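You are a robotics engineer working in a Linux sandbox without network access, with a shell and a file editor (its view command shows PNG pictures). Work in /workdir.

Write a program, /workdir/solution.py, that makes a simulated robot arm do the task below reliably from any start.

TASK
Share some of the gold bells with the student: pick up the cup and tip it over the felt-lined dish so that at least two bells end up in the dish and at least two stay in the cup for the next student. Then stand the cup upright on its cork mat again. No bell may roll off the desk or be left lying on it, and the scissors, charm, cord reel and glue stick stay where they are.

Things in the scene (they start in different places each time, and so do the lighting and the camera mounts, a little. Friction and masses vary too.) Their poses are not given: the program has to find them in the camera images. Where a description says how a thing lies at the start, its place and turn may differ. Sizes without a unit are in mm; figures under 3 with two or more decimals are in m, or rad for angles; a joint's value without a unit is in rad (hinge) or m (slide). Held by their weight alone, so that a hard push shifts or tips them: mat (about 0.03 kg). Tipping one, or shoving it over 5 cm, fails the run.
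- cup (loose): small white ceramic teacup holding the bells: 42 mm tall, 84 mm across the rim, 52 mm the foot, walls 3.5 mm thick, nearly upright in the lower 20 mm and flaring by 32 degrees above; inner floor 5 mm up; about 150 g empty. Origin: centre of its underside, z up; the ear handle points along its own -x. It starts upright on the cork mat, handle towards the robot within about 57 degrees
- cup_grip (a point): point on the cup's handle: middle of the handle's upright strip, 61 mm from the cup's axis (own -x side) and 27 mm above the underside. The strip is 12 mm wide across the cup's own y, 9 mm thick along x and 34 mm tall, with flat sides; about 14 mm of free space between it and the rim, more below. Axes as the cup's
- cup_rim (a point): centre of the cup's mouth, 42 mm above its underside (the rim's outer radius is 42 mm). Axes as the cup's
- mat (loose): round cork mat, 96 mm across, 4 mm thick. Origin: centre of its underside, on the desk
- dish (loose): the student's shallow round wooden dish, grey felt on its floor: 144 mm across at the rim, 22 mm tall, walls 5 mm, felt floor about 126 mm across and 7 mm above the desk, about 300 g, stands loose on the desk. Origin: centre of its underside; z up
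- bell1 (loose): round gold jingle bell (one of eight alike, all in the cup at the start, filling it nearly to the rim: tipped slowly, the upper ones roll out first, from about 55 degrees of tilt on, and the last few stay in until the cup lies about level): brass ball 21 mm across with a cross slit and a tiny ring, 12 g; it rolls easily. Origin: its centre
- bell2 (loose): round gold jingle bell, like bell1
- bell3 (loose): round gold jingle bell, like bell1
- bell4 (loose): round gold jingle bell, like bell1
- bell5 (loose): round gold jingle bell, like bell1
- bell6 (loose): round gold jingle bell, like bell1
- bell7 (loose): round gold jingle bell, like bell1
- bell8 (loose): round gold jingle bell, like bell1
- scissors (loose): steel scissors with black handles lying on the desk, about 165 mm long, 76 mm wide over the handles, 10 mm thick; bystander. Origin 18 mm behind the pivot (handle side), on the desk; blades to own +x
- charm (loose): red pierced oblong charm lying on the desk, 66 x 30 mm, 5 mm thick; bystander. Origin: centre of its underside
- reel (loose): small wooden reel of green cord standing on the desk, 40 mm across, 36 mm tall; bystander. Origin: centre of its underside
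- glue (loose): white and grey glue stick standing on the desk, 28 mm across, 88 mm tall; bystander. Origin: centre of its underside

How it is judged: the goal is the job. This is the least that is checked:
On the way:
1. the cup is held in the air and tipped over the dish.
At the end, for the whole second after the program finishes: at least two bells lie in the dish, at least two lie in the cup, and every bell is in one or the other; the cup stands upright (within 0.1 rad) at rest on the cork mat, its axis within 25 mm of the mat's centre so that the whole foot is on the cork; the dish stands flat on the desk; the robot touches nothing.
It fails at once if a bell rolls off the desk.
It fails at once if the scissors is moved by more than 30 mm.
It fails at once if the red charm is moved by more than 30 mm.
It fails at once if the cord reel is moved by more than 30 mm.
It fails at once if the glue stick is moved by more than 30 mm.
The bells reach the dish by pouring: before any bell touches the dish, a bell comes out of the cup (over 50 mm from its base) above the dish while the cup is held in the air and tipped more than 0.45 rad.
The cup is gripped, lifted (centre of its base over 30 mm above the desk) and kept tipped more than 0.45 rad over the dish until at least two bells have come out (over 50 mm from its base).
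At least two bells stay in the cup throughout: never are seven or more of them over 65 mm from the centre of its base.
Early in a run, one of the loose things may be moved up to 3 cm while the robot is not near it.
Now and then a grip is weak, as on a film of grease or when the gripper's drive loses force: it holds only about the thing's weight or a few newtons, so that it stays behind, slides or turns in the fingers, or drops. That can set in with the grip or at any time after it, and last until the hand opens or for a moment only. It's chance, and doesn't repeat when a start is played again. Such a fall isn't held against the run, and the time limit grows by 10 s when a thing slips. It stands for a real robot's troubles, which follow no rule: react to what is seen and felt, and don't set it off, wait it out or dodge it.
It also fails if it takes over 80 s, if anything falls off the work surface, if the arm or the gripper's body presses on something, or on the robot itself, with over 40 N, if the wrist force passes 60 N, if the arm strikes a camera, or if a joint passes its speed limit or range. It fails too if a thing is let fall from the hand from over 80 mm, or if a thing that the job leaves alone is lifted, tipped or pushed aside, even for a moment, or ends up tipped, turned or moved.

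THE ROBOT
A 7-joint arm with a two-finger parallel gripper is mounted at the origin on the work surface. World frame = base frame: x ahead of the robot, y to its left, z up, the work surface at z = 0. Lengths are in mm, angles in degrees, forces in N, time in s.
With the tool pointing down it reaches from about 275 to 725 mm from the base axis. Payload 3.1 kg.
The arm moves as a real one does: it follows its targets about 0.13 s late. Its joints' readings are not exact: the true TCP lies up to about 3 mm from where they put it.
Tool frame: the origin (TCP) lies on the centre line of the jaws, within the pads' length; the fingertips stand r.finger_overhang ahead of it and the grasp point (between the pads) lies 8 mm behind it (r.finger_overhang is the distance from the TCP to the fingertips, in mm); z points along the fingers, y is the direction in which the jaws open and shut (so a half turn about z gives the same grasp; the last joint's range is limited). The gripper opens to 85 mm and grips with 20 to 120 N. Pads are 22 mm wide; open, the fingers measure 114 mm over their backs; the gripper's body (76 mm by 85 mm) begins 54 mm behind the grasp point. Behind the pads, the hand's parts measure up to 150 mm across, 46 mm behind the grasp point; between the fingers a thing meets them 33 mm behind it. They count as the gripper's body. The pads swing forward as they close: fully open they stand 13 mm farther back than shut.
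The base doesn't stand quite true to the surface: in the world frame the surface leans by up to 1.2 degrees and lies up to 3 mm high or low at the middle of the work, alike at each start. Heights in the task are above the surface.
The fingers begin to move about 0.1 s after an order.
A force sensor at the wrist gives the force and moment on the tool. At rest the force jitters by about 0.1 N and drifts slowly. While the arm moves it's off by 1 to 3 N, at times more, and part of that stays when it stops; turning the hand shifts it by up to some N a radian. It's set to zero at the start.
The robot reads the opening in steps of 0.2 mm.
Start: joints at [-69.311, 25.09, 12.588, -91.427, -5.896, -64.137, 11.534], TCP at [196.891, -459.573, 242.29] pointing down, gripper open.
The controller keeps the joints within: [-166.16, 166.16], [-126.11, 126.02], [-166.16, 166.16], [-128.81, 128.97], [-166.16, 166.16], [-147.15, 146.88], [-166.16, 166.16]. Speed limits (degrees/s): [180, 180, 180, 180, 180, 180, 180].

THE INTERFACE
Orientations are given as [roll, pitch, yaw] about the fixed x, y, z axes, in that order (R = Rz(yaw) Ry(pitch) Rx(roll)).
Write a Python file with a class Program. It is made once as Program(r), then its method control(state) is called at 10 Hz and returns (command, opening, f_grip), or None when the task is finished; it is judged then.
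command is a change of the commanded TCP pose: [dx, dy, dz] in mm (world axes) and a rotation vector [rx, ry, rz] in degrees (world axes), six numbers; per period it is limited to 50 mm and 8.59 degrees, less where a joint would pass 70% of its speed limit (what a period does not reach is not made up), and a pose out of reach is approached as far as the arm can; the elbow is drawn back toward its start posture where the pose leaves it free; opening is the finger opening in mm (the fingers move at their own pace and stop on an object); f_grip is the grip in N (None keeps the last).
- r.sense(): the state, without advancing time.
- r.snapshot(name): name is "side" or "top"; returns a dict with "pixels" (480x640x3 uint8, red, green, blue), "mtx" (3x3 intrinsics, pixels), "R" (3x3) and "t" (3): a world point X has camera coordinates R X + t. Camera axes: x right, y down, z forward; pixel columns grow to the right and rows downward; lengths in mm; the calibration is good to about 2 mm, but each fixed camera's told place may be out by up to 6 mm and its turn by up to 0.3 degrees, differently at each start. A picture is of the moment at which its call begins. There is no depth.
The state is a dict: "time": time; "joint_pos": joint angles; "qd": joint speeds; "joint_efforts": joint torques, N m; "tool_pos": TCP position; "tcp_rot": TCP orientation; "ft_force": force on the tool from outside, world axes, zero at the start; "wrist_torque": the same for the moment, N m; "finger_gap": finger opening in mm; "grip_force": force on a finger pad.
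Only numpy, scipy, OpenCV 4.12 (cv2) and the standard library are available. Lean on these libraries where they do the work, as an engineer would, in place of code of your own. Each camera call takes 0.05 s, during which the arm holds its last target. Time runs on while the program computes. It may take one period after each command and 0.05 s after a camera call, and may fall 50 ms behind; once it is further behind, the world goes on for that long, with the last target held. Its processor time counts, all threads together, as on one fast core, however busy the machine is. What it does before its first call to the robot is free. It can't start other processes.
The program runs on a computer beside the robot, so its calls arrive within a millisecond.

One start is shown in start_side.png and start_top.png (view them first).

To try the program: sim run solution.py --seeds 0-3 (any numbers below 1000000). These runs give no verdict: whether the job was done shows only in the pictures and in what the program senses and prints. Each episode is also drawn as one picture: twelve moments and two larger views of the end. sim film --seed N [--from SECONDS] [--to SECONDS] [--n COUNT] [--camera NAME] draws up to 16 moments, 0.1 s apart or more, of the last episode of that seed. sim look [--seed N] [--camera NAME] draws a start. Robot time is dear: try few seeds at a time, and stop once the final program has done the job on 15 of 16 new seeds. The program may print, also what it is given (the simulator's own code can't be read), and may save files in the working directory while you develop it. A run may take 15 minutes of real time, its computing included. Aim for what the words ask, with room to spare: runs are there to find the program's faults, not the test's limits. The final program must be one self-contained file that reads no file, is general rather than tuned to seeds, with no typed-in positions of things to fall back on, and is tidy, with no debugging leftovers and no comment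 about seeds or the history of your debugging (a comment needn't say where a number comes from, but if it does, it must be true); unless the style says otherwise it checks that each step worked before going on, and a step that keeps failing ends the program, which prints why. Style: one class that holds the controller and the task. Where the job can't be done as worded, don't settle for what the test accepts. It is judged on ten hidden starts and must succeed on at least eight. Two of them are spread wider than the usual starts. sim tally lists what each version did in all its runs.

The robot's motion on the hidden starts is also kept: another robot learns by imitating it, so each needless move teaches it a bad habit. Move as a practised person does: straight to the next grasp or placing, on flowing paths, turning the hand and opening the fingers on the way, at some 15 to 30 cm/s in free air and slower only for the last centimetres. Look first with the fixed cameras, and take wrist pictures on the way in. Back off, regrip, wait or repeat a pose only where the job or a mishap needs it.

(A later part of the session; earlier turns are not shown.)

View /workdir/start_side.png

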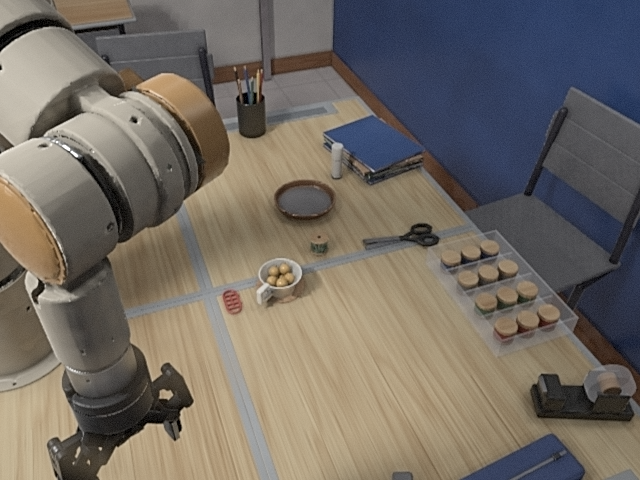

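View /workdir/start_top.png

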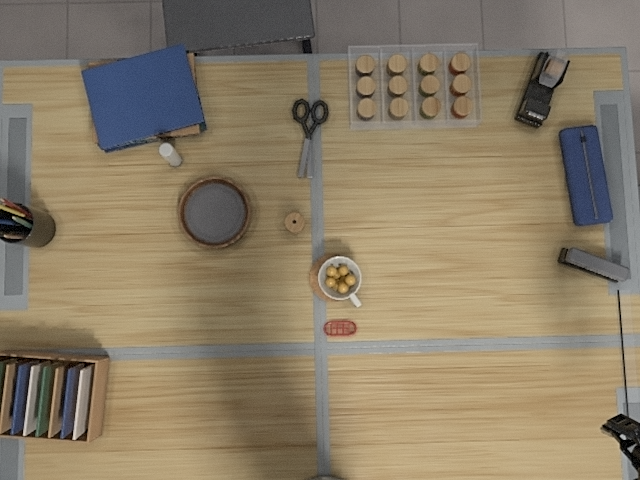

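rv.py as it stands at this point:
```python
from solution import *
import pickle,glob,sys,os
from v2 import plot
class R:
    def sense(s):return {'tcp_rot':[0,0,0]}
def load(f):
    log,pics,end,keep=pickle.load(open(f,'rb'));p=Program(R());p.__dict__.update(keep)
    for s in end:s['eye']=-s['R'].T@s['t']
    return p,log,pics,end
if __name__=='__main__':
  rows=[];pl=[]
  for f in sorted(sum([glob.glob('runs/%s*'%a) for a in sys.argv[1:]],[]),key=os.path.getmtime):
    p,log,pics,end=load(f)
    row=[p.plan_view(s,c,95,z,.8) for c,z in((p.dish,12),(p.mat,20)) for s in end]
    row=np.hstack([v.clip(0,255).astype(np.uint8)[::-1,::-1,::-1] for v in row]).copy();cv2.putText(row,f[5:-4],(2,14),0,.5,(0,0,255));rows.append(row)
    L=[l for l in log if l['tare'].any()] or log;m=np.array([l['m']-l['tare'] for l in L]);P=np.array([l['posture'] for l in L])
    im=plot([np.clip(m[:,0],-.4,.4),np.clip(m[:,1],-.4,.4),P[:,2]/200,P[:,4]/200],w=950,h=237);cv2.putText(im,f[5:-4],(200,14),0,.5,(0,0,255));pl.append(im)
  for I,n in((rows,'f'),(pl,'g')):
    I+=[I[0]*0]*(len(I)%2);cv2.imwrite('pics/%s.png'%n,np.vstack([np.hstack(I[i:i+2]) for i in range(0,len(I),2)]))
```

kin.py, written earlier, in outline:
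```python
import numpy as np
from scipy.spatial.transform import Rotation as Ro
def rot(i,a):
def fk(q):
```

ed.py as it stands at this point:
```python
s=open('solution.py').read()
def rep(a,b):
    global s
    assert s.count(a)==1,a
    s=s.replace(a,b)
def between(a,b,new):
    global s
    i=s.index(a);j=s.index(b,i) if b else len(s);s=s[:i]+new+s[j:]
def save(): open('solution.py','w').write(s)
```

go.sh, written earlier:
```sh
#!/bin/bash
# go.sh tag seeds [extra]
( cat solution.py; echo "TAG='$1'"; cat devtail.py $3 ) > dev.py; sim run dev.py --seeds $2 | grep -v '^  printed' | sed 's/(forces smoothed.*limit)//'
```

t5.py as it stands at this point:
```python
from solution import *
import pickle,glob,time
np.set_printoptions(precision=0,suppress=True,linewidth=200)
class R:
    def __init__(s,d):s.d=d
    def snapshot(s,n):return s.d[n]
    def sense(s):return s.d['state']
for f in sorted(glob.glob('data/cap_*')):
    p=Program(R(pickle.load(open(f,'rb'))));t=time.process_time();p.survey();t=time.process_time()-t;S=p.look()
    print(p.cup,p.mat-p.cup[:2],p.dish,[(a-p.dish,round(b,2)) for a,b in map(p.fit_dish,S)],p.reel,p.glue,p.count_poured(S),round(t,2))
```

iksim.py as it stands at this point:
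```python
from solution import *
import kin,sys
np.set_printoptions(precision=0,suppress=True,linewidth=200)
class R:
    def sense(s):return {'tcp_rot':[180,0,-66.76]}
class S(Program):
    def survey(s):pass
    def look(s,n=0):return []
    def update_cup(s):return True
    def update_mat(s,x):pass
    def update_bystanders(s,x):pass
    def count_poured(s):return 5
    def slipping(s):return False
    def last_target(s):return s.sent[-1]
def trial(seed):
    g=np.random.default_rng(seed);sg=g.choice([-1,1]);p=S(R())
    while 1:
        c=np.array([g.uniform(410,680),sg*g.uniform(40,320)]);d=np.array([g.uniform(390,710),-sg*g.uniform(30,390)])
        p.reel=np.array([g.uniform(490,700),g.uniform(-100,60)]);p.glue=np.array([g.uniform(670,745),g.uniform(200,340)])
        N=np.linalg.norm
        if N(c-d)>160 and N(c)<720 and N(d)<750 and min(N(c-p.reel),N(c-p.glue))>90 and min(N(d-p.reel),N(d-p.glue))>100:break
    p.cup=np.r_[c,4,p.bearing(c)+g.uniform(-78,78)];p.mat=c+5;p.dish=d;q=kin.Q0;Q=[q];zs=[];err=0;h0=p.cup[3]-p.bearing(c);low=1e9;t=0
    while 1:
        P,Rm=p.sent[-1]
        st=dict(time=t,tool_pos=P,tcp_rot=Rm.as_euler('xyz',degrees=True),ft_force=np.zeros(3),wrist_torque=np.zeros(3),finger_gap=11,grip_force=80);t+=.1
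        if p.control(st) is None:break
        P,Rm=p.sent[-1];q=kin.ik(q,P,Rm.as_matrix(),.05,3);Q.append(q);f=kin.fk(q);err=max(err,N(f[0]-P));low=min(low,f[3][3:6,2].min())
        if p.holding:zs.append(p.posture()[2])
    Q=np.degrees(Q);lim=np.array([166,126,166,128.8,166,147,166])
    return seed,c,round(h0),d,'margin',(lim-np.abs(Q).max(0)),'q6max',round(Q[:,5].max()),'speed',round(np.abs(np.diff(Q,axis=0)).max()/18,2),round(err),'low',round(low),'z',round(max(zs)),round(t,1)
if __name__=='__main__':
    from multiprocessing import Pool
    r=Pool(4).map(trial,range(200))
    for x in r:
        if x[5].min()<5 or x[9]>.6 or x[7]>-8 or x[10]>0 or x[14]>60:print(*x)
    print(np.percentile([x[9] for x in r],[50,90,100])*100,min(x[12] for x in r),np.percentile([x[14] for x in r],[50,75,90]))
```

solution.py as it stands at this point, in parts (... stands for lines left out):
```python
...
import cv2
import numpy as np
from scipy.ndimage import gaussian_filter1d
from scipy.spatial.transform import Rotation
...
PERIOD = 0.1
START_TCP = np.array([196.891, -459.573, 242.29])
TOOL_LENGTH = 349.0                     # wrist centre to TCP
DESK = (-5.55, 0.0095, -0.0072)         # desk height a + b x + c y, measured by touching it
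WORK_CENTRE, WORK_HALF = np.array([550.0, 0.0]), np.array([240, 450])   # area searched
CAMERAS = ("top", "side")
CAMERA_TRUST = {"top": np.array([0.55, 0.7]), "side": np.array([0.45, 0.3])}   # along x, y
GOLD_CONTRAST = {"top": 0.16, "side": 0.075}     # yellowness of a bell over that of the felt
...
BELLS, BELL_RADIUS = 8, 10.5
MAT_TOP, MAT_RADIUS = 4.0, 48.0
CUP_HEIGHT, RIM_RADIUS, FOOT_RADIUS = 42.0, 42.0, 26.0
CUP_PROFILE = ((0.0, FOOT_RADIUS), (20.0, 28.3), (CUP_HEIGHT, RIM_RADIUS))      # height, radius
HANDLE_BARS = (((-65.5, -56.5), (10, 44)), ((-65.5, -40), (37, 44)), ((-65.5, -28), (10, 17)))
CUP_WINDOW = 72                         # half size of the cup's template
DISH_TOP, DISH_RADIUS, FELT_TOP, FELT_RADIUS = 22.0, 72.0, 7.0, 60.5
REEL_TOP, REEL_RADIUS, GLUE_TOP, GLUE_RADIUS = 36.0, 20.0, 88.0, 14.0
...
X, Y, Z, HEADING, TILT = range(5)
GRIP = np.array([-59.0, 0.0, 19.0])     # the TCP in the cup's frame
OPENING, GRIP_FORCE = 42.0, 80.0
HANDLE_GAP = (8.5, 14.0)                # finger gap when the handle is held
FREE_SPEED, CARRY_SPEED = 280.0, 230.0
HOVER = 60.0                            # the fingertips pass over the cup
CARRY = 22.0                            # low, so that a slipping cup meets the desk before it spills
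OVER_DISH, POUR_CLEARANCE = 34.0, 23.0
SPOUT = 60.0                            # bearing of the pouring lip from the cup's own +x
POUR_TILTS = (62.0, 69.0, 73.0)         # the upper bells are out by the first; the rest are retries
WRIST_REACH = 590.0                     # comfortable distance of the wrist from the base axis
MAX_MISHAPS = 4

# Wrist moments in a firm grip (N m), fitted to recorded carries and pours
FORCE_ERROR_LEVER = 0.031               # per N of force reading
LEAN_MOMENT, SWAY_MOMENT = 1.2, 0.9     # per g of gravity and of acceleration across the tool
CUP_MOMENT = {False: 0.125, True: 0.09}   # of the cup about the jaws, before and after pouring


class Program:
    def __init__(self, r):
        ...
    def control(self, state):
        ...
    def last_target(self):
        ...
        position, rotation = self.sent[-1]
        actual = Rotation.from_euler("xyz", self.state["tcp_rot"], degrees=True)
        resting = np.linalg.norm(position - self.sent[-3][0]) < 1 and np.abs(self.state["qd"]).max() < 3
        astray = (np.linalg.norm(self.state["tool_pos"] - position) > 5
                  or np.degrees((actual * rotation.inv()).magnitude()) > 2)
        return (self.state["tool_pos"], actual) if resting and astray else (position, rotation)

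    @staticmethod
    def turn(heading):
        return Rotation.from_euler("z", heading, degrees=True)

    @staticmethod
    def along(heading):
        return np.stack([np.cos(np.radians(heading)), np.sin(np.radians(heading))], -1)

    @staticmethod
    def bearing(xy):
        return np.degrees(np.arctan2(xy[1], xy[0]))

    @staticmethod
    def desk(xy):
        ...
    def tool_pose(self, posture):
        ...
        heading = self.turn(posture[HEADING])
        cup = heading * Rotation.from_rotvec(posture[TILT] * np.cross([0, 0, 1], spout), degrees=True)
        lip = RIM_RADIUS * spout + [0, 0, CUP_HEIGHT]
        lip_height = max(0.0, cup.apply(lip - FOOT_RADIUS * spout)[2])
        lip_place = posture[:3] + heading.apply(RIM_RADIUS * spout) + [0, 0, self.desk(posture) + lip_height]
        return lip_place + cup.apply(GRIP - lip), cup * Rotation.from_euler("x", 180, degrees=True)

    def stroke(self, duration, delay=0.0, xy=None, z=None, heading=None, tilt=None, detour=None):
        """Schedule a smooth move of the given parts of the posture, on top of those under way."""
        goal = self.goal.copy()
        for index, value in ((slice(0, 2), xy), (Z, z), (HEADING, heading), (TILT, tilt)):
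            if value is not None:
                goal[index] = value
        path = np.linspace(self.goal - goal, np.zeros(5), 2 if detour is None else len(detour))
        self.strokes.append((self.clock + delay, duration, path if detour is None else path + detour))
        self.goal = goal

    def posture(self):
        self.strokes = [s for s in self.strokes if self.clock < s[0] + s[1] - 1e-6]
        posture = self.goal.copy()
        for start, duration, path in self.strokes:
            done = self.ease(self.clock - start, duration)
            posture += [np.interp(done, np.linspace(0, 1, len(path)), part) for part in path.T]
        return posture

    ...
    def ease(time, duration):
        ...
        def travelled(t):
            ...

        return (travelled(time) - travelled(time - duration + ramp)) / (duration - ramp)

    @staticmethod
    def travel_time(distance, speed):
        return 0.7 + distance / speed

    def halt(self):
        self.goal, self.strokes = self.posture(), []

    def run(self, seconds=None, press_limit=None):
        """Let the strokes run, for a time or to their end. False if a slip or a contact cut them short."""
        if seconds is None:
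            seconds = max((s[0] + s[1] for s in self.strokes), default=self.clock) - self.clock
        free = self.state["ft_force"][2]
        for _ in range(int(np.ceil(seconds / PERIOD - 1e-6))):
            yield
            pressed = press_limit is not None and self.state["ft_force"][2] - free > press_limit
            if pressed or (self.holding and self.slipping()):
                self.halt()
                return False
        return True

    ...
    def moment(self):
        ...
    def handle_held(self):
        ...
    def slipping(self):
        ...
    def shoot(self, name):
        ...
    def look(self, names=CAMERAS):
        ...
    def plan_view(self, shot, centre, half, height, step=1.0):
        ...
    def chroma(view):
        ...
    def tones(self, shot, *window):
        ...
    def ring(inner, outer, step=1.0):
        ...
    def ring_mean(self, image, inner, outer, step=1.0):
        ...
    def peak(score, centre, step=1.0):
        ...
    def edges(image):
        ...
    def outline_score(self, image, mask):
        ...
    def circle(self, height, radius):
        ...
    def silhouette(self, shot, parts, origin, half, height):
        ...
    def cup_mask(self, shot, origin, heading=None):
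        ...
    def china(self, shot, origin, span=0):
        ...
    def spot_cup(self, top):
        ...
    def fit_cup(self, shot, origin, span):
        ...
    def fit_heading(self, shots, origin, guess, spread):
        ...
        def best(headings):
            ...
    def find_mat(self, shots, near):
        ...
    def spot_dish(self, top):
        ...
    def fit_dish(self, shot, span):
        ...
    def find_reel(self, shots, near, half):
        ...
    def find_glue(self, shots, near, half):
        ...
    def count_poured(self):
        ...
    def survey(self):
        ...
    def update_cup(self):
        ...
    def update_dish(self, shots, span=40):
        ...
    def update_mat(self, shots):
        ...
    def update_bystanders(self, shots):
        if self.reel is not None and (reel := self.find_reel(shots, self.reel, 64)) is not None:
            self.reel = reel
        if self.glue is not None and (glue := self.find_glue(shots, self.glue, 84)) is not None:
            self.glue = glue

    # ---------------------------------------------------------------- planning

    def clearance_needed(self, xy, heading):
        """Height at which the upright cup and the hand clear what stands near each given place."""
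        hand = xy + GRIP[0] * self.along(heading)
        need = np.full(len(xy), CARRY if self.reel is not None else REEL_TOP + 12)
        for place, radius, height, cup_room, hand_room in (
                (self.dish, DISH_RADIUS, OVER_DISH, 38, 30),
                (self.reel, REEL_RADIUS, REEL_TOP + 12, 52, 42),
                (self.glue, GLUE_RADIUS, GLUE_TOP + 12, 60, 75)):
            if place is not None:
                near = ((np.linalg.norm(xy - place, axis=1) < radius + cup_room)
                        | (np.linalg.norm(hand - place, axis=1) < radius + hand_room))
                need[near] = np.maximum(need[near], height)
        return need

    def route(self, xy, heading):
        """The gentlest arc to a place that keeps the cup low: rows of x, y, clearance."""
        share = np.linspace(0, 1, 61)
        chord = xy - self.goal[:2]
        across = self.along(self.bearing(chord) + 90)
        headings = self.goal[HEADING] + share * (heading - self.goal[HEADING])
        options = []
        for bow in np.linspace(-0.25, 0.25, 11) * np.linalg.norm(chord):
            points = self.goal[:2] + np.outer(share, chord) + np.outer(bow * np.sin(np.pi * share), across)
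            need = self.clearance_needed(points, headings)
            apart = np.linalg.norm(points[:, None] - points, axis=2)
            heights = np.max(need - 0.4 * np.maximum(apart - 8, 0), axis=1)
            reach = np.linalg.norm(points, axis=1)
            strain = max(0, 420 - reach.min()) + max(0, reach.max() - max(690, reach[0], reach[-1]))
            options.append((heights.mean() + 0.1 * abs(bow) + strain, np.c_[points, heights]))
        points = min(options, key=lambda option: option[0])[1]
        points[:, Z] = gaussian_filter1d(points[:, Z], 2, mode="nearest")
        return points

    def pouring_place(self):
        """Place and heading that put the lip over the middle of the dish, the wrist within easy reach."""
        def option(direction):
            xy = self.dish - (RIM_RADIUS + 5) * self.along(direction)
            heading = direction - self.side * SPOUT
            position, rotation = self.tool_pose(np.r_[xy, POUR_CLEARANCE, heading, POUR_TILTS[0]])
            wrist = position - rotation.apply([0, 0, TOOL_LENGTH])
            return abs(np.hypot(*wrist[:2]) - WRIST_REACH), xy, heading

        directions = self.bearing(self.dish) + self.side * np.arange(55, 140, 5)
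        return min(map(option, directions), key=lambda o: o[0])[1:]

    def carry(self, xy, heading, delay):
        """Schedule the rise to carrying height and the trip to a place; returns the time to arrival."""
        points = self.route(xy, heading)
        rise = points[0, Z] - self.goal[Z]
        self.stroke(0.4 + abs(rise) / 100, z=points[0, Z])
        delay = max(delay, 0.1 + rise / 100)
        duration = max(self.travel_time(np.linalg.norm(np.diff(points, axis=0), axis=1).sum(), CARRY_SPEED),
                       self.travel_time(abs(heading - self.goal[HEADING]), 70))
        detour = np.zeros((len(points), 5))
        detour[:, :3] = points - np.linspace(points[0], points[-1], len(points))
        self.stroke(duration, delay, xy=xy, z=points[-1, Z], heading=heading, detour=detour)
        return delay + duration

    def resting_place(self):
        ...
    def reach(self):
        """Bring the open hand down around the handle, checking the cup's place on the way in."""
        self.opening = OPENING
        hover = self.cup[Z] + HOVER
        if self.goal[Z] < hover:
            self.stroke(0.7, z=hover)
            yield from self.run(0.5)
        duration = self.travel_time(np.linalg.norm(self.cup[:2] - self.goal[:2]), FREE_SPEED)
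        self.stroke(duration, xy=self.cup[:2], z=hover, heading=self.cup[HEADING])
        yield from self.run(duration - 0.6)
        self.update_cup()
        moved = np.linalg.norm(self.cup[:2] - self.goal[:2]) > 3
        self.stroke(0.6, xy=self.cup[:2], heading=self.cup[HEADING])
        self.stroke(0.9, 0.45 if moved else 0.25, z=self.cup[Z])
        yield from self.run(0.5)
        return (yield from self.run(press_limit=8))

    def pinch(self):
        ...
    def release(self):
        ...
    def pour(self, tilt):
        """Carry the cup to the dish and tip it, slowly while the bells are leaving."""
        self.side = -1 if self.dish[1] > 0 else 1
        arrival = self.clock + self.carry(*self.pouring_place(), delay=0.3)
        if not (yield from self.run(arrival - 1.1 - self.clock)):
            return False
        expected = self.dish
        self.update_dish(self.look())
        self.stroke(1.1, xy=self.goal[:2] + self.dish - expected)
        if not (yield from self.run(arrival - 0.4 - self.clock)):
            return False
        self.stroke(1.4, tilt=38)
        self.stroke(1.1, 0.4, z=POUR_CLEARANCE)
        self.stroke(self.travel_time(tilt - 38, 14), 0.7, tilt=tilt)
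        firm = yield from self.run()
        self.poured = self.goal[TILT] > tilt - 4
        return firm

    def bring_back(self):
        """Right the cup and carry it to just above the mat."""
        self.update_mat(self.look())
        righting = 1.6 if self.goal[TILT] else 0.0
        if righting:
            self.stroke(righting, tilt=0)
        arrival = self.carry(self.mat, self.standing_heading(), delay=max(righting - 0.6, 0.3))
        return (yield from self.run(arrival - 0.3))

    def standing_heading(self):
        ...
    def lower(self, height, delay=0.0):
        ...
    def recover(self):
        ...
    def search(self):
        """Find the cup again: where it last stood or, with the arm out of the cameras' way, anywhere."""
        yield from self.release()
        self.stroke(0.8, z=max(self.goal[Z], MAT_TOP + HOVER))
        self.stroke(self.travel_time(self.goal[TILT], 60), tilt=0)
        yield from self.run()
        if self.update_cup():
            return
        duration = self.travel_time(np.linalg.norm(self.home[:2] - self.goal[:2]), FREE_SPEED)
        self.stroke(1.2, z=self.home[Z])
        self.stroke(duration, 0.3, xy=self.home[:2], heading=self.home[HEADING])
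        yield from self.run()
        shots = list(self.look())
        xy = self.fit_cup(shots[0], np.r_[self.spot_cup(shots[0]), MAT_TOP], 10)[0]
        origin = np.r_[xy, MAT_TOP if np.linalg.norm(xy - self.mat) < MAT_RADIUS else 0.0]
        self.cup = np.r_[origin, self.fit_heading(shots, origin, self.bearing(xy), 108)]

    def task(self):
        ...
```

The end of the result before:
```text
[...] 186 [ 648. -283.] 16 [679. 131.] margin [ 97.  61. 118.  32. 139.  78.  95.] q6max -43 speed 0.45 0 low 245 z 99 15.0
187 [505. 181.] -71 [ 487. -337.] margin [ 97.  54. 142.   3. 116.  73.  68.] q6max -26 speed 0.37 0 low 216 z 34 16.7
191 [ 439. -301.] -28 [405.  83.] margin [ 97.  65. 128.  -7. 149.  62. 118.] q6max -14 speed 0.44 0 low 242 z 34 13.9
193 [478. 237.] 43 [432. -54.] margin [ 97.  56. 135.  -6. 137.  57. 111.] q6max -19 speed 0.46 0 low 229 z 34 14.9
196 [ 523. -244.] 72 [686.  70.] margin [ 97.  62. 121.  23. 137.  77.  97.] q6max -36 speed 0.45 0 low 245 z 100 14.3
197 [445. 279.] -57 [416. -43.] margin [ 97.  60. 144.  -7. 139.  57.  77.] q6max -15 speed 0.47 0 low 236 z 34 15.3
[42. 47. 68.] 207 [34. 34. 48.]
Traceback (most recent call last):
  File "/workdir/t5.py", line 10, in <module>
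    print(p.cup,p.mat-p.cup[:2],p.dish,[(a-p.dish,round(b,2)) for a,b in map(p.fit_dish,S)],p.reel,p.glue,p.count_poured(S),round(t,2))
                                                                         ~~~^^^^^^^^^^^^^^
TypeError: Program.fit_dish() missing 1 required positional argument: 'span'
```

```bash
cd /workdir; cat > t9.py <<'E'
from rv import *
import kin
np.set_printoptions(precision=0,suppress=True,linewidth=220)
for f in sorted(glob.glob('runs/%s*'%sys.argv[1])):
    p,log,pics,end=load(f);Q=np.array([l['st']['joint_pos'] for l in log]);i=Q[:,3].argmin()
    E=np.array([np.linalg.norm(log[k]['st']['tool_pos']-log[k-2]['sent']) for k in range(2,len(log))])
    print(f,p.mat,p.dish,Q[i],log[i]['posture'],i,len(log),'track',E.max().round(1),E.argmax(),E[i-2].round(1))
    if len(sys.argv)>2 and sys.argv[2] in f:
        for k in range(30,len(log),4):print(k,Q[k],log[k]['posture'],log[k]['st']['tool_pos']-log[k-2]['sent'])
E
python3 t9.py a_ 44696
```

```text
runs/a_42931.pkl [ 464. -255.] [635. 348.] [ -39.   30.   16. -114.  -13.  -38.   12.] [ 446. -253.   67.  -23.    0.] 16 156 track 13.4 106 7.6
runs/a_43035.pkl [496. 152.] [ 665. -270.] [ -19.   15.   10. -127.   -4.  -37.   20.] [392. -85. 123. -20.   0.] 19 159 track 11.8 114 7.3
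runs/a_43933.pkl [ 529. -166.] [648. 149.] [ -40.   27.   18. -111.  -12.  -44.   13.] [ 474. -234.   98.  -21.    0.] 16 140 track 13.0 101 7.4
runs/a_44071.pkl [597.  55.] [ 570. -107.] [ -28.   21.   16. -116.   -8.  -43.   35.] [ 461. -153.  122.  -38.    0.] 18 135 track 11.5 103 7.7
runs/a_44696.pkl [485. 249.] [ 487. -108.] [ -19.   13.    6. -128.   -3.  -39.    1.] [375. -78. 134.  -2.   0.] 19 154 track 11.0 115 7.3
30 [  13.   28.   14. -118.  -12.  -35.    4.] [477. 210.  75.  40.   0.] [-2. -6.  4.]
34 [  18.   36.   18. -107.  -16.  -39.    0.] [495. 262.  63.  48.   0.] [-2. -5.  2.]
38 [  20.   39.   17. -105.  -18.  -39.   -1.] [495. 263.  21.  48.   0.] [-1. -0.  2.]
42 [  22.   45.   14. -104.  -18.  -34.   -0.] [495. 263.   4.  48.   0.] [-1. -0.  1.]
46 [  23.   45.   13. -104.  -17.  -33.   -2.] [495. 263.   4.  48.   0.] [0. 0. 0.]
50 [  23.   45.   12. -103.  -16.  -33.   -3.] [495. 262.  19.  48.   0.] [-1.  1. -3.]
54 [  23.   43.   11. -103.  -14.  -35.   -4.] [491. 213.  22.  42.   0.] [1. 4. 1.]
58 [  18.   41.    7. -110.   -9.  -30.   -4.] [482. 104.  22.  28.   0.] [1. 3. 0.]
62 [   9.   40.    3. -114.   -5.  -26.   -6.] [473.  -7.  33.  15.   0.] [0. 3. 1.]
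66 [  -3.   38.    1. -115.   -2.  -27.   -9.] [ 465. -112.   34.    2.    0.] [-1.  3.  1.]
70 [ -12.   39.    0. -112.   -0.  -29.  -10.] [ 462. -148.   34.   -2.    2.] [-0.  0.  2.]
74 [  -3.   42.   -6. -108.   -6.  -33.    0.] [ 462. -148.   33.   -3.   19.] [-2. -2. -0.]
78 [ 13.  53. -14. -99. -16. -48.  19.] [ 462. -148.   26.   -3.   37.] [-1.  1. -2.]
82 [ 18.  60. -13. -92. -21. -59.  27.] [ 462. -148.   23.   -3.   44.] [-1. -1. -1.]
86 [ 19.  63. -11. -88. -24. -66.  31.] [ 462. -148.   23.   -3.   50.] [-0. -0. -0.]
90 [ 19.  66.  -9. -85. -27. -72.  34.] [ 462. -148.   23.   -3.   55.] [-0. -0. -0.]
94 [ 20.  70.  -7. -81. -30. -79.  36.] [ 462. -148.   23.   -3.   61.] [-0. -0. -0.]
98 [ 20.  72.  -5. -78. -32. -83.  38.] [ 462. -148.   23.   -3.   62.] [ 0.  1. -0.]
102 [ 19.  72.  -4. -78. -33. -84.  39.] [ 462. -148.   23.   -3.   62.] [ 1.  0. -2.]
106 [ 18.  70.  -3. -80. -33. -84.  39.] [ 462. -148.   33.   -3.   54.] [-1. -0. -0.]
110 [ 13.  55.  -4. -96. -30. -63.  33.] [ 462. -148.   34.   -3.   22.] [2. 2. 0.]
114 [  -7.   39.    2. -113.  -18.  -34.   13.] [ 463. -122.   34.   -3.    1.] [-3. -3.  4.]
118 [  -9.   36.    7. -118.  -10.  -27.    9.] [469. -22.  34.  -3.   0.] [-1. -9.  2.]
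122 [   8.   37.    5. -117.   -8.  -26.   21.] [476.  89.  22.  -3.   0.] [-1. -8.  6.]
126 [  22.   40.    4. -111.   -6.  -29.   34.] [482. 198.  22.  -3.   0.] [ 1. -7.  4.]
130 [  32.   44.    5. -103.   -6.  -34.   43.] [485. 248.  22.  -3.   0.] [ 0. -7.  2.]
134 [  33.   45.    5. -101.   -7.  -35.   45.] [485. 249.  15.  -3.   0.] [-0. -1.  0.]
138 [  33.   46.    5. -101.   -7.  -33.   46.] [485. 249.   4.  -3.   0.] [-0.  0.  1.]
142 [  33.   47.    5. -101.   -7.  -33.   46.] [485. 249.   4.  -3.   0.] [1. 1. 0.]
146 [  33.   47.    5. -101.   -8.  -33.   46.] [485. 249.  11.  -3.   0.] [-0.  0.  0.]
150 [  33.   43.    6. -101.   -7.  -37.   45.] [485. 249.  68.  -3.   0.] [-2. -1. -4.]
runs/a_45373.pkl [ 575. -270.] [541. 158.] [   1.   41.    7. -109.   -8.  -31.   13.] [517.  48.  31.  -3.   0.] 50 145 track 9.6 102 4.3
```

```bash
cd /workdir; python3 - <<'E'
from ed import *
rep("MAX_MISHAPS = 4\n","INNER_REACH = 390.0                     # any nearer, the upright hand folds the elbow close to its limit\nMAX_MISHAPS = 4\n")
rep('''    def clearance_needed(self, xy, heading):
        """Height at which the upright cup and the hand clear what stands near each given place."""
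        hand = xy + GRIP[0] * self.along(heading)
''','''    def hand_place(self, xy, heading):
        return xy + GRIP[0] * self.along(heading)

    def cramp(self, xy, heading):
        """How far the upright hand comes inside its comfortable reach, at worst."""
        return max(0.0, INNER_REACH - np.linalg.norm(self.hand_place(xy, heading), axis=-1).min())

    def arcs(self, xy, heading):
        """Paths from the current goal to a place, straight and bowed: (bow, points, headings)."""
        share = np.linspace(0, 1, 61)
        chord = xy - self.goal[:2]
        across = np.outer(np.sin(np.pi * share), self.along(self.bearing(chord) + 90))
        headings = self.goal[HEADING] + share * (heading - self.goal[HEADING])
        for bow in np.linspace(-0.25, 0.25, 21) * np.linalg.norm(chord):
            yield abs(bow), self.goal[:2] + np.outer(share, chord) + bow * across, headings

    def clearance_needed(self, xy, heading):
        """Height at which the upright cup and the hand clear what stands near each given place."""
        hand = self.hand_place(xy, heading)
''')
between("        share = np.linspace(0, 1, 61)\n        chord = xy - self.goal[:2]\n        across = self.along","            need = self.clearance_needed(points",'''        options = []
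        for bow, points, headings in self.arcs(xy, heading):
''')
rep("max(0, 420 - reach.min()) + max(0, reach.max() - max(690, reach[0], reach[-1]))","self.cramp(points, headings) + max(0, reach.max() - max(690, reach[0], reach[-1]))")
rep("0.1 * abs(bow) + strain","0.1 * bow + strain")
rep("return abs(np.hypot(*wrist[:2]) - WRIST_REACH), xy, heading","return abs(np.hypot(*wrist[:2]) - WRIST_REACH) + 6 * self.cramp(xy, heading), xy, heading")
rep("np.arange(55, 140, 5)","np.arange(60, 136, 5)")
# strokes along a path
between("    def stroke(","    def posture",'''    def stroke(self, duration, delay=0.0, xy=None, z=None, heading=None, tilt=None, via=None):
        """Schedule a smooth move of the given parts of the posture, on top of those under way.

        via: evenly spaced rows of x, y (and clearance) to follow in place of the straight line.
        """
        goal = self.goal.copy()
        for index, value in ((slice(0, 2), xy), (Z, z), (HEADING, heading), (TILT, tilt)):
            if value is not None:
                goal[index] = value
        path = np.linspace(self.goal, goal, 2 if via is None else len(via))
        if via is not None:
            path[:, :via.shape[1]] = via
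        self.goal = path[-1]
        self.strokes.append((self.clock + delay, duration, path - self.goal))

''')
between("        duration = max(self.travel_time(np.linalg.norm(np.diff","        return delay + duration",'''        duration = max(self.travel_time(self.length(points), CARRY_SPEED),
                       self.travel_time(abs(heading - self.goal[HEADING]), 70))
        self.stroke(duration, delay, via=points, heading=heading)
''')
rep('''    def halt(self):''','''    @staticmethod
    def length(points):
        return np.linalg.norm(np.diff(points, axis=0), axis=1).sum()

    def halt(self):''')
rep('''        duration = self.travel_time(np.linalg.norm(self.cup[:2] - self.goal[:2]), FREE_SPEED)
        self.stroke(duration, xy=self.cup[:2], z=hover, heading=self.cup[HEADING])
''','''        duration = self.sweep(self.cup[:2], hover, self.cup[HEADING])
''')
rep('''        duration = self.travel_time(np.linalg.norm(self.home[:2] - self.goal[:2]), FREE_SPEED)
        self.stroke(1.2, z=self.home[Z])
        self.stroke(duration, 0.3, xy=self.home[:2], heading=self.home[HEADING])
''','''        self.stroke(1.2, z=self.home[Z])
        self.sweep(self.home[:2], self.home[Z], self.home[HEADING])
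''')
rep('''    def carry(self''','''    def sweep(self, xy, z, heading):
        """Schedule a move of the empty hand, bowed just enough to keep off the base; returns its duration."""
        points = min(self.arcs(xy, heading), key=lambda arc: 0.1 * arc[0] + self.cramp(*arc[1:]))[1]
        duration = max(self.travel_time(self.length(points), FREE_SPEED),
                       self.travel_time(abs(heading - self.goal[HEADING]), 90))
        self.stroke(duration, via=points, z=z, heading=heading)
        return duration

    def carry(self''')
save()
E
sed -i 's/map(p.fit_dish,S)\]/[p.fit_dish(s,40) for s in S]]/; s/p.count_poured(S)/p.count_poured()/;s/S=p.look()/S=list(p.look())/' t5.py; python3 t5.py | awk '{print $(NF-1)}' | tr '\n' ' ';OMP_NUM_THREADS=1 python3 iksim.py | grep -v ^Done
```

```text
0 0 0 0 0 0 0 0 0 0 0 0 0 0 0 0 0 0 0 0 0 0 0 0 0 [483.  51.] 68 [ 395. -323.] margin [ 97.  53. 136.   3. 134.  68. 119.] q6max -23 speed 0.36 0 low 217 z 34 15.1
1 [667. -80.] -74 [694. 142.] margin [ 97.  61. 112.  27. 139.  73.  70.] q6max -37 speed 0.47 0 low 245 z 100 13.9
3 [441. 150.] 23 [ 555. -185.] margin [ 97.  52. 142.   1. 122.  77. 136.] q6max -20 speed 0.37 0 low 213 z 34 15.2
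11 [ 545. -208.] 19 [399.  83.] margin [ 97.  71. 122.  -3. 117.  83. 105.] q6max -19 speed 0.77 0 low 242 z 34 13.9
17 [414. 111.] 17 [583. -60.] margin [ 97.  53. 144.  -2. 120.  76. 135.] q6max -14 speed 0.37 0 low 214 z 34 14.0
18 [604. 119.] -59 [ 416. -379.] margin [ 97.  55. 145.   5. 121.  70.  82.] q6max -22 speed 0.36 0 low 218 z 34 16.9
19 [660. 117.] 65 [ 409. -142.] margin [ 97.  49. 126.   4. 132.  83. 118.] q6max -22 speed 0.55 0 low 213 z 48 15.8
22 [464.  65.] 9 [ 599. -195.] margin [ 97.  51. 145.   3. 114.  83. 138.] q6max -20 speed 0.41 0 low 212 z 34 14.3
28 [649. 254.] 44 [400. -48.] margin [ 97.  32. 123.   3. 133.  83. 120.] q6max -5 speed 0.73 0 low 194 z 34 16.0
43 [422.  46.] -8 [ 659. -241.] margin [ 97.  49. 133.  -1. 102.  81. 125.] q6max -14 speed 0.52 0 low 212 z 34 14.9
46 [431. 116.] 39 [ 589. -366.] margin [ 97.  47. 141.   0. 111.  83. 121.] q6max -18 speed 0.44 0 low 208 z 48 16.5
50 [476. 166.] 32 [ 496. -308.] margin [ 97.  51. 139.   5. 123.  77. 132.] q6max -25 speed 0.37 0 low 213 z 34 16.3
59 [440. 137.] -41 [502. -99.] margin [ 97.  57. 149.   3. 126.  64.  97.] q6max -20 speed 0.38 0 low 223 z 48 14.2
60 [ 496. -230.] -45 [397. 234.] margin [ 97.  65. 123.   2. 146.  71. 100.] q6max -22 speed 0.48 0 low 241 z 34 15.2
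64 [419. 157.] 44 [ 568. -280.] margin [ 97.  49. 140.  -0. 118.  83. 126.] q6max -19 speed 0.4 0 low 210 z 48 16.3
67 [444. 184.] 64 [ 485. -245.] margin [ 97.  52. 135.   2. 130.  70. 124.] q6max -23 speed 0.34 0 low 215 z 34 15.9
72 [412. 105.] 71 [ 427. -288.] margin [ 97.  52. 137.  -1. 133.  67. 117.] q6max -19 speed 0.36 0 low 217 z 34 15.3
76 [504.  93.] -42 [ 408. -147.] margin [ 97.  57. 146.   1. 126.  83.  97.] q6max -22 speed 0.54 0 low 225 z 34 14.3
79 [ 429. -298.] 19 [401.  61.] margin [ 97.  71. 124.  -2. 117.  83. 106.] q6max -19 speed 0.77 0 low 242 z 34 13.8
80 [415.  50.] -54 [ 580. -241.] margin [ 97.  54. 136.   3. 109.  82.  87.] q6max -16 speed 0.42 0 low 215 z 34 14.7
83 [422. 216.] 15 [ 488. -153.] margin [ 97.  54. 142.   2. 130.  66. 123.] q6max -21 speed 0.37 0 low 220 z 34 15.6
89 [618. 245.] -50 [ 396. -224.] margin [ 97.  58. 140.   4. 132.  72.  90.] q6max -23 speed 0.38 0 low 226 z 34 17.1
91 [565.  94.] -68 [ 658. -349.] margin [ 97.  47. 118.  11.  89.  65.  73.] q6max -32 speed 0.68 0 low 217 z 48 16.3
97 [ 527. -185.] 29 [703.  95.] margin [ 97.  62. 117.  18. 137.  72.  92.] q6max -34 speed 0.49 0 low 245 z 100 14.2
98 [ 524. -120.] -55 [674. 149.] margin [ 97.  61. 115.  18. 142.  78.  87.] q6max -32 speed 0.44 0 low 244 z 99 14.0
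99 [563. 183.] 17 [ 701. -251.] margin [ 97.  41. 126.   9. 101.  65. 109.] q6max -27 speed 0.64 0 low 212 z 34 16.6
103 [471.  91.] -10 [ 665. -339.] margin [ 97.  43. 123.   5.  97.  64. 110.] q6max -22 speed 0.66 0 low 214 z 48 16.0
112 [ 638. -264.] 35 [396.  58.] margin [ 97.  68. 120.  -5. 110.  83. 104.] q6max -16 speed 0.86 0 low 242 z 34 14.6
120 [ 425. -110.] 23 [599. 238.] margin [ 97.  61. 121.   1. 141.  83. 108.] q6max -17 speed 0.4 0 low 243 z 34 14.5
122 [457. 146.] 66 [ 457. -326.] margin [ 97.  51. 135.   2. 128.  74. 121.] q6max -22 speed 0.35 0 low 213 z 34 16.2
123 [ 425. -102.] 61 [449.  93.] margin [ 97.  65. 133.   2. 141.  68. 124.] q6max -19 speed 0.46 0 low 242 z 34 12.9
125 [ 543. -149.] -59 [447.  66.] margin [ 97.  66. 122.   1. 146.  76.  85.] q6max -22 speed 0.51 0 low 243 z 34 13.4
126 [ 444. -258.] 35 [423.  67.] margin [ 97.  71. 132.   6. 127.  83. 118.] q6max -24 speed 0.61 0 low 243 z 34 13.7
129 [473. 291.] -33 [ 676. -309.] margin [ 97.  43. 124.   7.  97.  65. 104.] q6max -29 speed 0.66 0 low 215 z 34 18.1
132 [627. 249.] -33 [ 672. -331.] margin [ 97.  43. 121.  11.  97.  63. 107.] q6max -30 speed 0.65 0 low 214 z 48 17.7
136 [429.  73.] 48 [ 509. -331.] margin [ 97.  50. 141.  -1. 121.  82. 129.] q6max -18 speed 0.39 0 low 211 z 34 15.4
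142 [430. -94.] 51 [584. 306.] margin [ 97.  62. 121.   2. 138.  83. 103.] q6max -19 speed 0.42 0 low 242 z 34 14.9
143 [444. 138.] -5 [ 642. -143.] margin [ 97.  51. 140.   3. 109.  83. 133.] q6max -19 speed 0.43 0 low 211 z 34 15.0
144 [ 426. -124.] -54 [419. 136.] margin [ 97.  69. 120.   2. 140.  83.  90.] q6max -19 speed 0.56 0 low 242 z 48 13.4
146 [512. 159.] -67 [ 499. -356.] margin [ 97.  54. 140.   3. 113.  77.  73.] q6max -21 speed 0.39 0 low 215 z 34 16.8
152 [480.  54.] 24 [ 562. -225.] margin [ 97.  52. 143.   5. 118.  81. 137.] q6max -23 speed 0.39 0 low 212 z 34 14.3
156 [411.  67.] -65 [ 413. -122.] margin [ 97.  59. 147.  -2. 122.  83.  76.] q6max -15 speed 0.54 0 low 229 z 34 13.7
159 [501.  68.] 69 [417. -88.] margin [ 97.  46. 131.   4. 136.  83. 117.] q6max -19 speed 0.61 0 low 211 z 34 13.5
160 [ 535. -159.] -59 [441. 125.] margin [ 97.  65. 122.   1. 144.  71.  85.] q6max -22 speed 0.48 0 low 242 z 34 13.8
164 [506. 143.] -67 [442. -93.] margin [ 97.  60. 149.  -1. 129.  70.  73.] q6max -22 speed 0.39 0 low 229 z 34 14.2
165 [453. 234.] 1 [708. -76.] margin [ 97.  48. 133.   5. 103.  79. 124.] q6max -25 speed 0.51 0 low 210 z 48 16.2
166 [456. 237.] 68 [ 464. -369.] margin [ 97.  49. 132.   4. 125.  77. 116.] q6max -23 speed 0.36 0 low 210 z 34 17.7
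174 [450. -56.] 14 [594. 288.] margin [ 97.  62. 119.   3. 139.  83. 101.] q6max -18 speed 0.42 0 low 243 z 34 14.6
177 [495. 206.] 22 [ 562. -325.] margin [ 97.  49. 139.   4. 114.  83. 130.] q6max -21 speed 0.43 0 low 210 z 48 17.1
178 [423.  41.] -40 [ 633. -130.] margin [ 97.  53. 133.   3. 105.  83. 100.] q6max -17 speed 0.45 0 low 215 z 34 14.1
180 [ 590. -195.] -47 [456.  94.] margin [ 97.  63. 124.   2. 146.  65.  98.] q6max -22 speed 0.45 0 low 242 z 34 14.0
182 [496. 173.] 74 [ 485. -314.] margin [ 97.  50. 131.   4. 126.  79. 114.] q6max -25 speed 0.37 0 low 211 z 34 16.5
186 [ 648. -283.] 16 [679. 131.] margin [ 97.  61. 118.  32. 139.  78.  95.] q6max -43 speed 0.45 0 low 245 z 99 15.0
191 [ 439. -301.] -28 [405.  83.] margin [ 97.  70. 112.  -6. 121.  83.  96.] q6max -17 speed 0.75 0 low 242 z 34 13.9
193 [478. 237.] 43 [432. -54.] margin [ 97.  51. 135.   4. 136.  83. 131.] q6max -22 speed 0.55 0 low 215 z 34 15.1
196 [ 523. -244.] 72 [686.  70.] margin [ 97.  62. 121.  23. 137.  77.  97.] q6max -36 speed 0.45 0 low 245 z 100 14.3
197 [445. 279.] -57 [416. -43.] margin [ 97.  49. 134.  -1. 127.  83.  80.] q6max -14 speed 0.7 0 low 220 z 34 15.5
[42. 54. 86.] 194 [34. 34. 48.]
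```

```bash
cd /workdir; python3 - <<'E'
from ed import *
between("    def pouring_place","    def sweep",'''    def pouring_place(self):
        """Place and heading that put the lip over the dish's middle, with the arm at ease and in the clear."""
        options = []
        for direction in self.bearing(self.dish) + self.side * np.arange(60, 131, 5):
            heading = direction - self.side * SPOUT
            places = self.dish - np.outer(RIM_RADIUS + np.array([5, -10]), self.along(direction))
            need = self.clearance_needed(places, heading)
            xy = places[np.argmin(need)]
            position, rotation = self.tool_pose(np.r_[xy, POUR_CLEARANCE, heading, POUR_TILTS[0]])
            *hand, wrist = position - np.outer([40, 80, 120, 160, TOOL_LENGTH], rotation.apply([0, 0, 1]))
            cost = abs(np.hypot(*wrist[:2]) - WRIST_REACH) + 3 * self.cramp(xy, heading) + 4 * need.min()
            if self.glue is not None:
                gap = min(np.linalg.norm(point - [*self.glue, min(point[2], GLUE_TOP)]) for point in hand)
                cost += 10 * max(0, GLUE_RADIUS + 70 - gap)
            options.append((cost, xy, heading))
        return min(options, key=lambda option: option[0])[1:]

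''')
rep("righting = 1.6 if","righting = 1.8 if")
rep("righting - 0.6, 0.3","righting - 0.7, 0.3")
rep("        self.stroke(1.4, tilt=38)\n        self.stroke(1.1, 0.4, z=POUR_CLEARANCE)\n        self.stroke(self.travel_time(tilt - 38, 14), 0.7, tilt=tilt)","        self.stroke(1.5, tilt=38)\n        self.stroke(1.1, 0.5, z=POUR_CLEARANCE)\n        self.stroke(self.travel_time(tilt - 38, 14), 0.8, tilt=tilt)")
rep("        for _ in range(int(np.ceil(seconds / PERIOD - 1e-6))):","        for _ in range(int(np.ceil(seconds / PERIOD - 1e-6))):")
save()
E
sed -i 's/x\[5\].min()<5/x[5].min()<-1/' iksim.py; OMP_NUM_THREADS=1 python3 iksim.py | grep -v ^Done; ./go.sh c 5-13 | grep -v drawn
```

```text
11 [ 545. -208.] 19 [399.  83.] margin [ 97.  71. 123.  -2. 117.  83. 105.] q6max -19 speed 0.63 0 low 242 z 34 14.1
17 [414. 111.] 17 [583. -60.] margin [ 97.  53. 144.  -2. 120.  76. 135.] q6max -14 speed 0.32 0 low 214 z 34 14.2
28 [649. 254.] 44 [400. -48.] margin [ 97.  36. 125.   2. 133.  83. 124.] q6max -9 speed 0.61 0 low 200 z 34 16.3
43 [422.  46.] -8 [ 659. -241.] margin [ 97.  49. 133.  -1. 102.  81. 125.] q6max -14 speed 0.42 0 low 212 z 34 15.1
76 [504.  93.] -42 [ 408. -147.] margin [ 97.  59. 149.  -2. 137.  60.  97.] q6max -18 speed 0.37 0 low 232 z 34 14.5
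79 [ 429. -298.] 19 [401.  61.] margin [ 97.  71. 124.  -2. 117.  83. 106.] q6max -19 speed 0.64 0 low 242 z 34 14.0
112 [ 638. -264.] 35 [396.  58.] margin [ 97.  68. 120.  -5. 110.  83. 104.] q6max -16 speed 0.72 0 low 242 z 34 14.8
125 [ 543. -149.] -59 [447.  66.] margin [ 97.  63. 124.  -2. 142.  62.  85.] q6max -20 speed 0.37 0 low 243 z 34 13.6
144 [ 426. -124.] -54 [419. 136.] margin [ 97.  64. 124.  -4. 143.  63.  90.] q6max -18 speed 0.38 0 low 242 z 34 13.5
156 [411.  67.] -65 [ 413. -122.] margin [ 97.  60. 153.  -5. 136.  59.  76.] q6max -16 speed 0.37 0 low 234 z 34 13.7
160 [ 535. -159.] -59 [441. 125.] margin [ 97.  63. 123.  -2. 142.  62.  85.] q6max -20 speed 0.36 0 low 242 z 34 13.9
164 [506. 143.] -67 [442. -93.] margin [ 97.  59. 150.  -2. 134.  57.  73.] q6max -20 speed 0.37 0 low 232 z 34 14.4
191 [ 439. -301.] -28 [405.  83.] margin [ 97.  71. 118.  -3. 125.  83. 100.] q6max -19 speed 0.59 0 low 242 z 34 14.1
197 [445. 279.] -57 [416. -43.] margin [ 97.  48. 134.  -1. 128.  83.  80.] q6max -14 speed 0.6 0 low 219 z 34 15.7
[35. 43. 72.] 200 [34. 34. 48.]
seed 5: ran (16.3 s)
  peaks : {'wrist_N': 3.89, 'joint_speed': 0.37}
      0.0 mat [-14.  -8.] 0.22
    cup [ 543.  -158.3    4.    -8.3] mat [-14.  -8.] dish [649. 150.] reel [646. -10.] glue [703. 324.]
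      2.0 cup True [0. 0. 0. 0.]
      3.5 dish top [-1. -2.] 0.67
      5.3 dish top [-27.  12.] 0.44
      9.4 mat [ 2. -1.] 0.21
      12.7 dish top [1. 0.] 0.57
      14.8 cup True [0. 0. 0. 0.]
    Done: about 6 bells in the dish, the cup back on its mat.
    dish [621. 160.] runs/c_43933.pkl
seed 6: ran (17.4 s)
  peaks : {'wrist_N': 12.91, 'joint_speed': 0.48}
      0.0 mat [ 4. 10.] 0.37
    cup [469.7 131.8   4.  -33.3] mat [ 4. 10.] dish [ 688. -129.] reel [612.  16.] glue [718. 273.]
      2.8 cup True [0. 0. 0. 0.]
      4.2 dish top [24. -3.] 0.64
      6.2 dish top [0. 0.] 0.65
      10.3 mat [ 0. -1.] 0.28
      13.8 dish top [0. 1.] 0.54
      15.9 cup True [-4.  0.  0.  3.]
    Done: about 6 bells in the dish, the cup back on its mat.
    dish [ 712. -132.] runs/c_46648.pkl
seed 7: ran (20.95 s)
  peaks : {'wrist_N': 4.67, 'joint_speed': 0.36}
      0.0 mat [1. 1.] 0.23
    cup [ 489.6 -228.1    4.   -17. ] mat [1. 1.] dish [484. 276.] reel [594.   8.] glue [712. 291.]
      1.7 cup True [0. 0. 0. 0.]
      3.1 dish top [-14.  -9.] 0.6
      5.8 dish top [0. 0.] 0.51
      9.8 mat [1. 2.] 0.32
      13.8 dish top [0. 0.] 0.49
      15.9 cup False [0. 0. 0. 0.]
      17.1 cup False [0. 0. 0. 0.]
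    Done: about 6 bells in the dish, the cup back on its mat.
    dish [470. 267.] runs/c_42621.pkl
seed 8: ran (22.05 s)
  peaks : {'wrist_N': 4.3, 'joint_speed': 0.41}
      0.0 mat [1. 1.] 0.31
    cup [568.2 192.3   4.  -52.3] mat [1. 1.] dish [ 676. -177.] reel [598.  26.] glue [694. 252.]
      3.1 cup True [0. 0. 0. 0.]
      4.5 dish top [17.  4.] 0.75
      7.0 dish top [-1.  0.] 0.73
    the cup slipped in the grip 7.3 [ 620.4 -161.2   34.    23.7    0. ] [array([ 0. , -0.1]), array([ 0. , -0.1]), array([-0. , -0.2]), array([ 0.1, -0.2]), array([ 0.1, -0.2])]
      7.5 dish top [-1.  0.] 0.5
      9.9 dish top [-35. -16.] 0.07
      9.9 dish side [-2. -4.] 0.26
      10.6 dish top [-33. -16.] 0.06
      10.6 dish side [-2. -3.] 0.28
      14.7 mat [0. 1.] 0.43
      18.4 dish top [4. 3.] 0.63
      20.6 cup True [-5. -8.  0.  3.]
    Done: about 6 bells in the dish, the cup back on its mat.
    dish [ 689. -176.] runs/c_46129.pkl
seed 9: ran (16.35 s)
  peaks : {'wrist_N': 6.65, 'joint_speed': 0.36}
      0.0 mat [ 0. -2.] 0.42
    cup [ 616.6 -235.3    4.   -71.9] mat [ 0. -2.] dish [481.  63.] reel [626.   8.] glue [739. 213.]
      2.0 cup True [0. 0. 0. 0.]
      3.5 dish top [18.  8.] 0.55
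      5.3 dish top [17. -3.] 0.1
      5.3 dish side [-2. -6.] 0.31
      9.4 mat [ 0. -1.] 0.37
      12.8 dish top [2. 5.] 0.64
      14.9 cup True [0. 0. 0. 0.]
    Done: about 5 bells in the dish, the cup back on its mat.
    dish [497.  65.] runs/c_43965.pkl
seed 10: ran (18.3 s)
  peaks : {'wrist_N': 18.67, 'joint_speed': 0.33}
      0.0 mat [-11. -12.] 0.33
    cup [587.1 229.3   4.    6.3] mat [-11. -12.] dish [ 544. -216.] reel [584.  -8.] glue [730. 297.]
      3.2 cup True [0. 0. 0. 0.]
      4.7 dish top [  9. -19.] 0.67
      7.2 dish top [-1.  0.] 0.67
      11.3 mat [-1.  2.] 0.38
      15.2 dish top [1. 0.] 0.58
      16.9 cup True [-4. -1.  0. -2.]
    Done: about 6 bells in the dish, the cup back on its mat.
    dish [ 552. -235.] runs/c_46605.pkl
seed 11: ran (17.1 s)
  peaks : {'wrist_N': 4.04, 'joint_speed': 0.36}
      0.0 mat [-2.  2.] 0.3
    cup [589.6  64.2   4.   19.2] mat [-2.  2.] dish [ 421. -219.] reel [500.  -8.] glue [697. 213.]
      2.7 cup True [0. 0. 0. 0.]
      4.2 dish top [-8. 28.] 0.66
      6.2 dish top [0. 0.] 0.53
      10.2 mat [ 0. -4.] 0.22
      13.4 dish top [0. 0.] 0.6
      15.7 cup True [0. 0. 0. 0.]
    Done: about 6 bells in the dish, the cup back on its mat.
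    dish [ 413. -191.] runs/c_43621.pkl
seed 12: ran (16.4 s)
  peaks : {'wrist_N': 5.23, 'joint_speed': 0.37}
      0.0 mat [-14.   6.] 0.4
    cup [ 479.9 -121.3    4.   -22.2] mat [-14.   6.] dish [415. 222.] reel [636.  -2.] glue [697. 300.]
      1.9 cup True [0. 0. 0. 0.]
      3.4 dish top [-14.   9.] 0.66
      5.3 dish top [-1.  0.] 0.4
      9.4 mat [ 3. -2.] 0.49
      12.8 dish top [2. 0.] 0.55
      14.9 cup True [ 2.  8.  0. -4.]
    Done: about 6 bells in the dish, the cup back on its mat.
    dish [400. 231.] runs/c_44895.pkl
seed 13: ran (16.3 s)
  peaks : {'wrist_N': 4.34, 'joint_speed': 0.36}
      0.0 mat [-12.   2.] 0.4
    cup [ 525.4 -194.9    4.   -41.4] mat [-12.   2.] dish [505. 189.] reel [546.  -4.] glue [679. 261.]
      1.8 cup True [0. 0. 0. 0.]
      3.2 dish top [ -7. -28.] 0.66
      5.2 dish top [0. 0.] 0.67
      9.3 mat [-1. -1.] 0.39
      12.7 dish top [0. 0.] 0.57
      14.8 cup True [0. 0. 0. 0.]
    Done: about 5 bells in the dish, the cup back on its mat.
    dish [498. 161.] runs/c_46356.pkl
9 run
```

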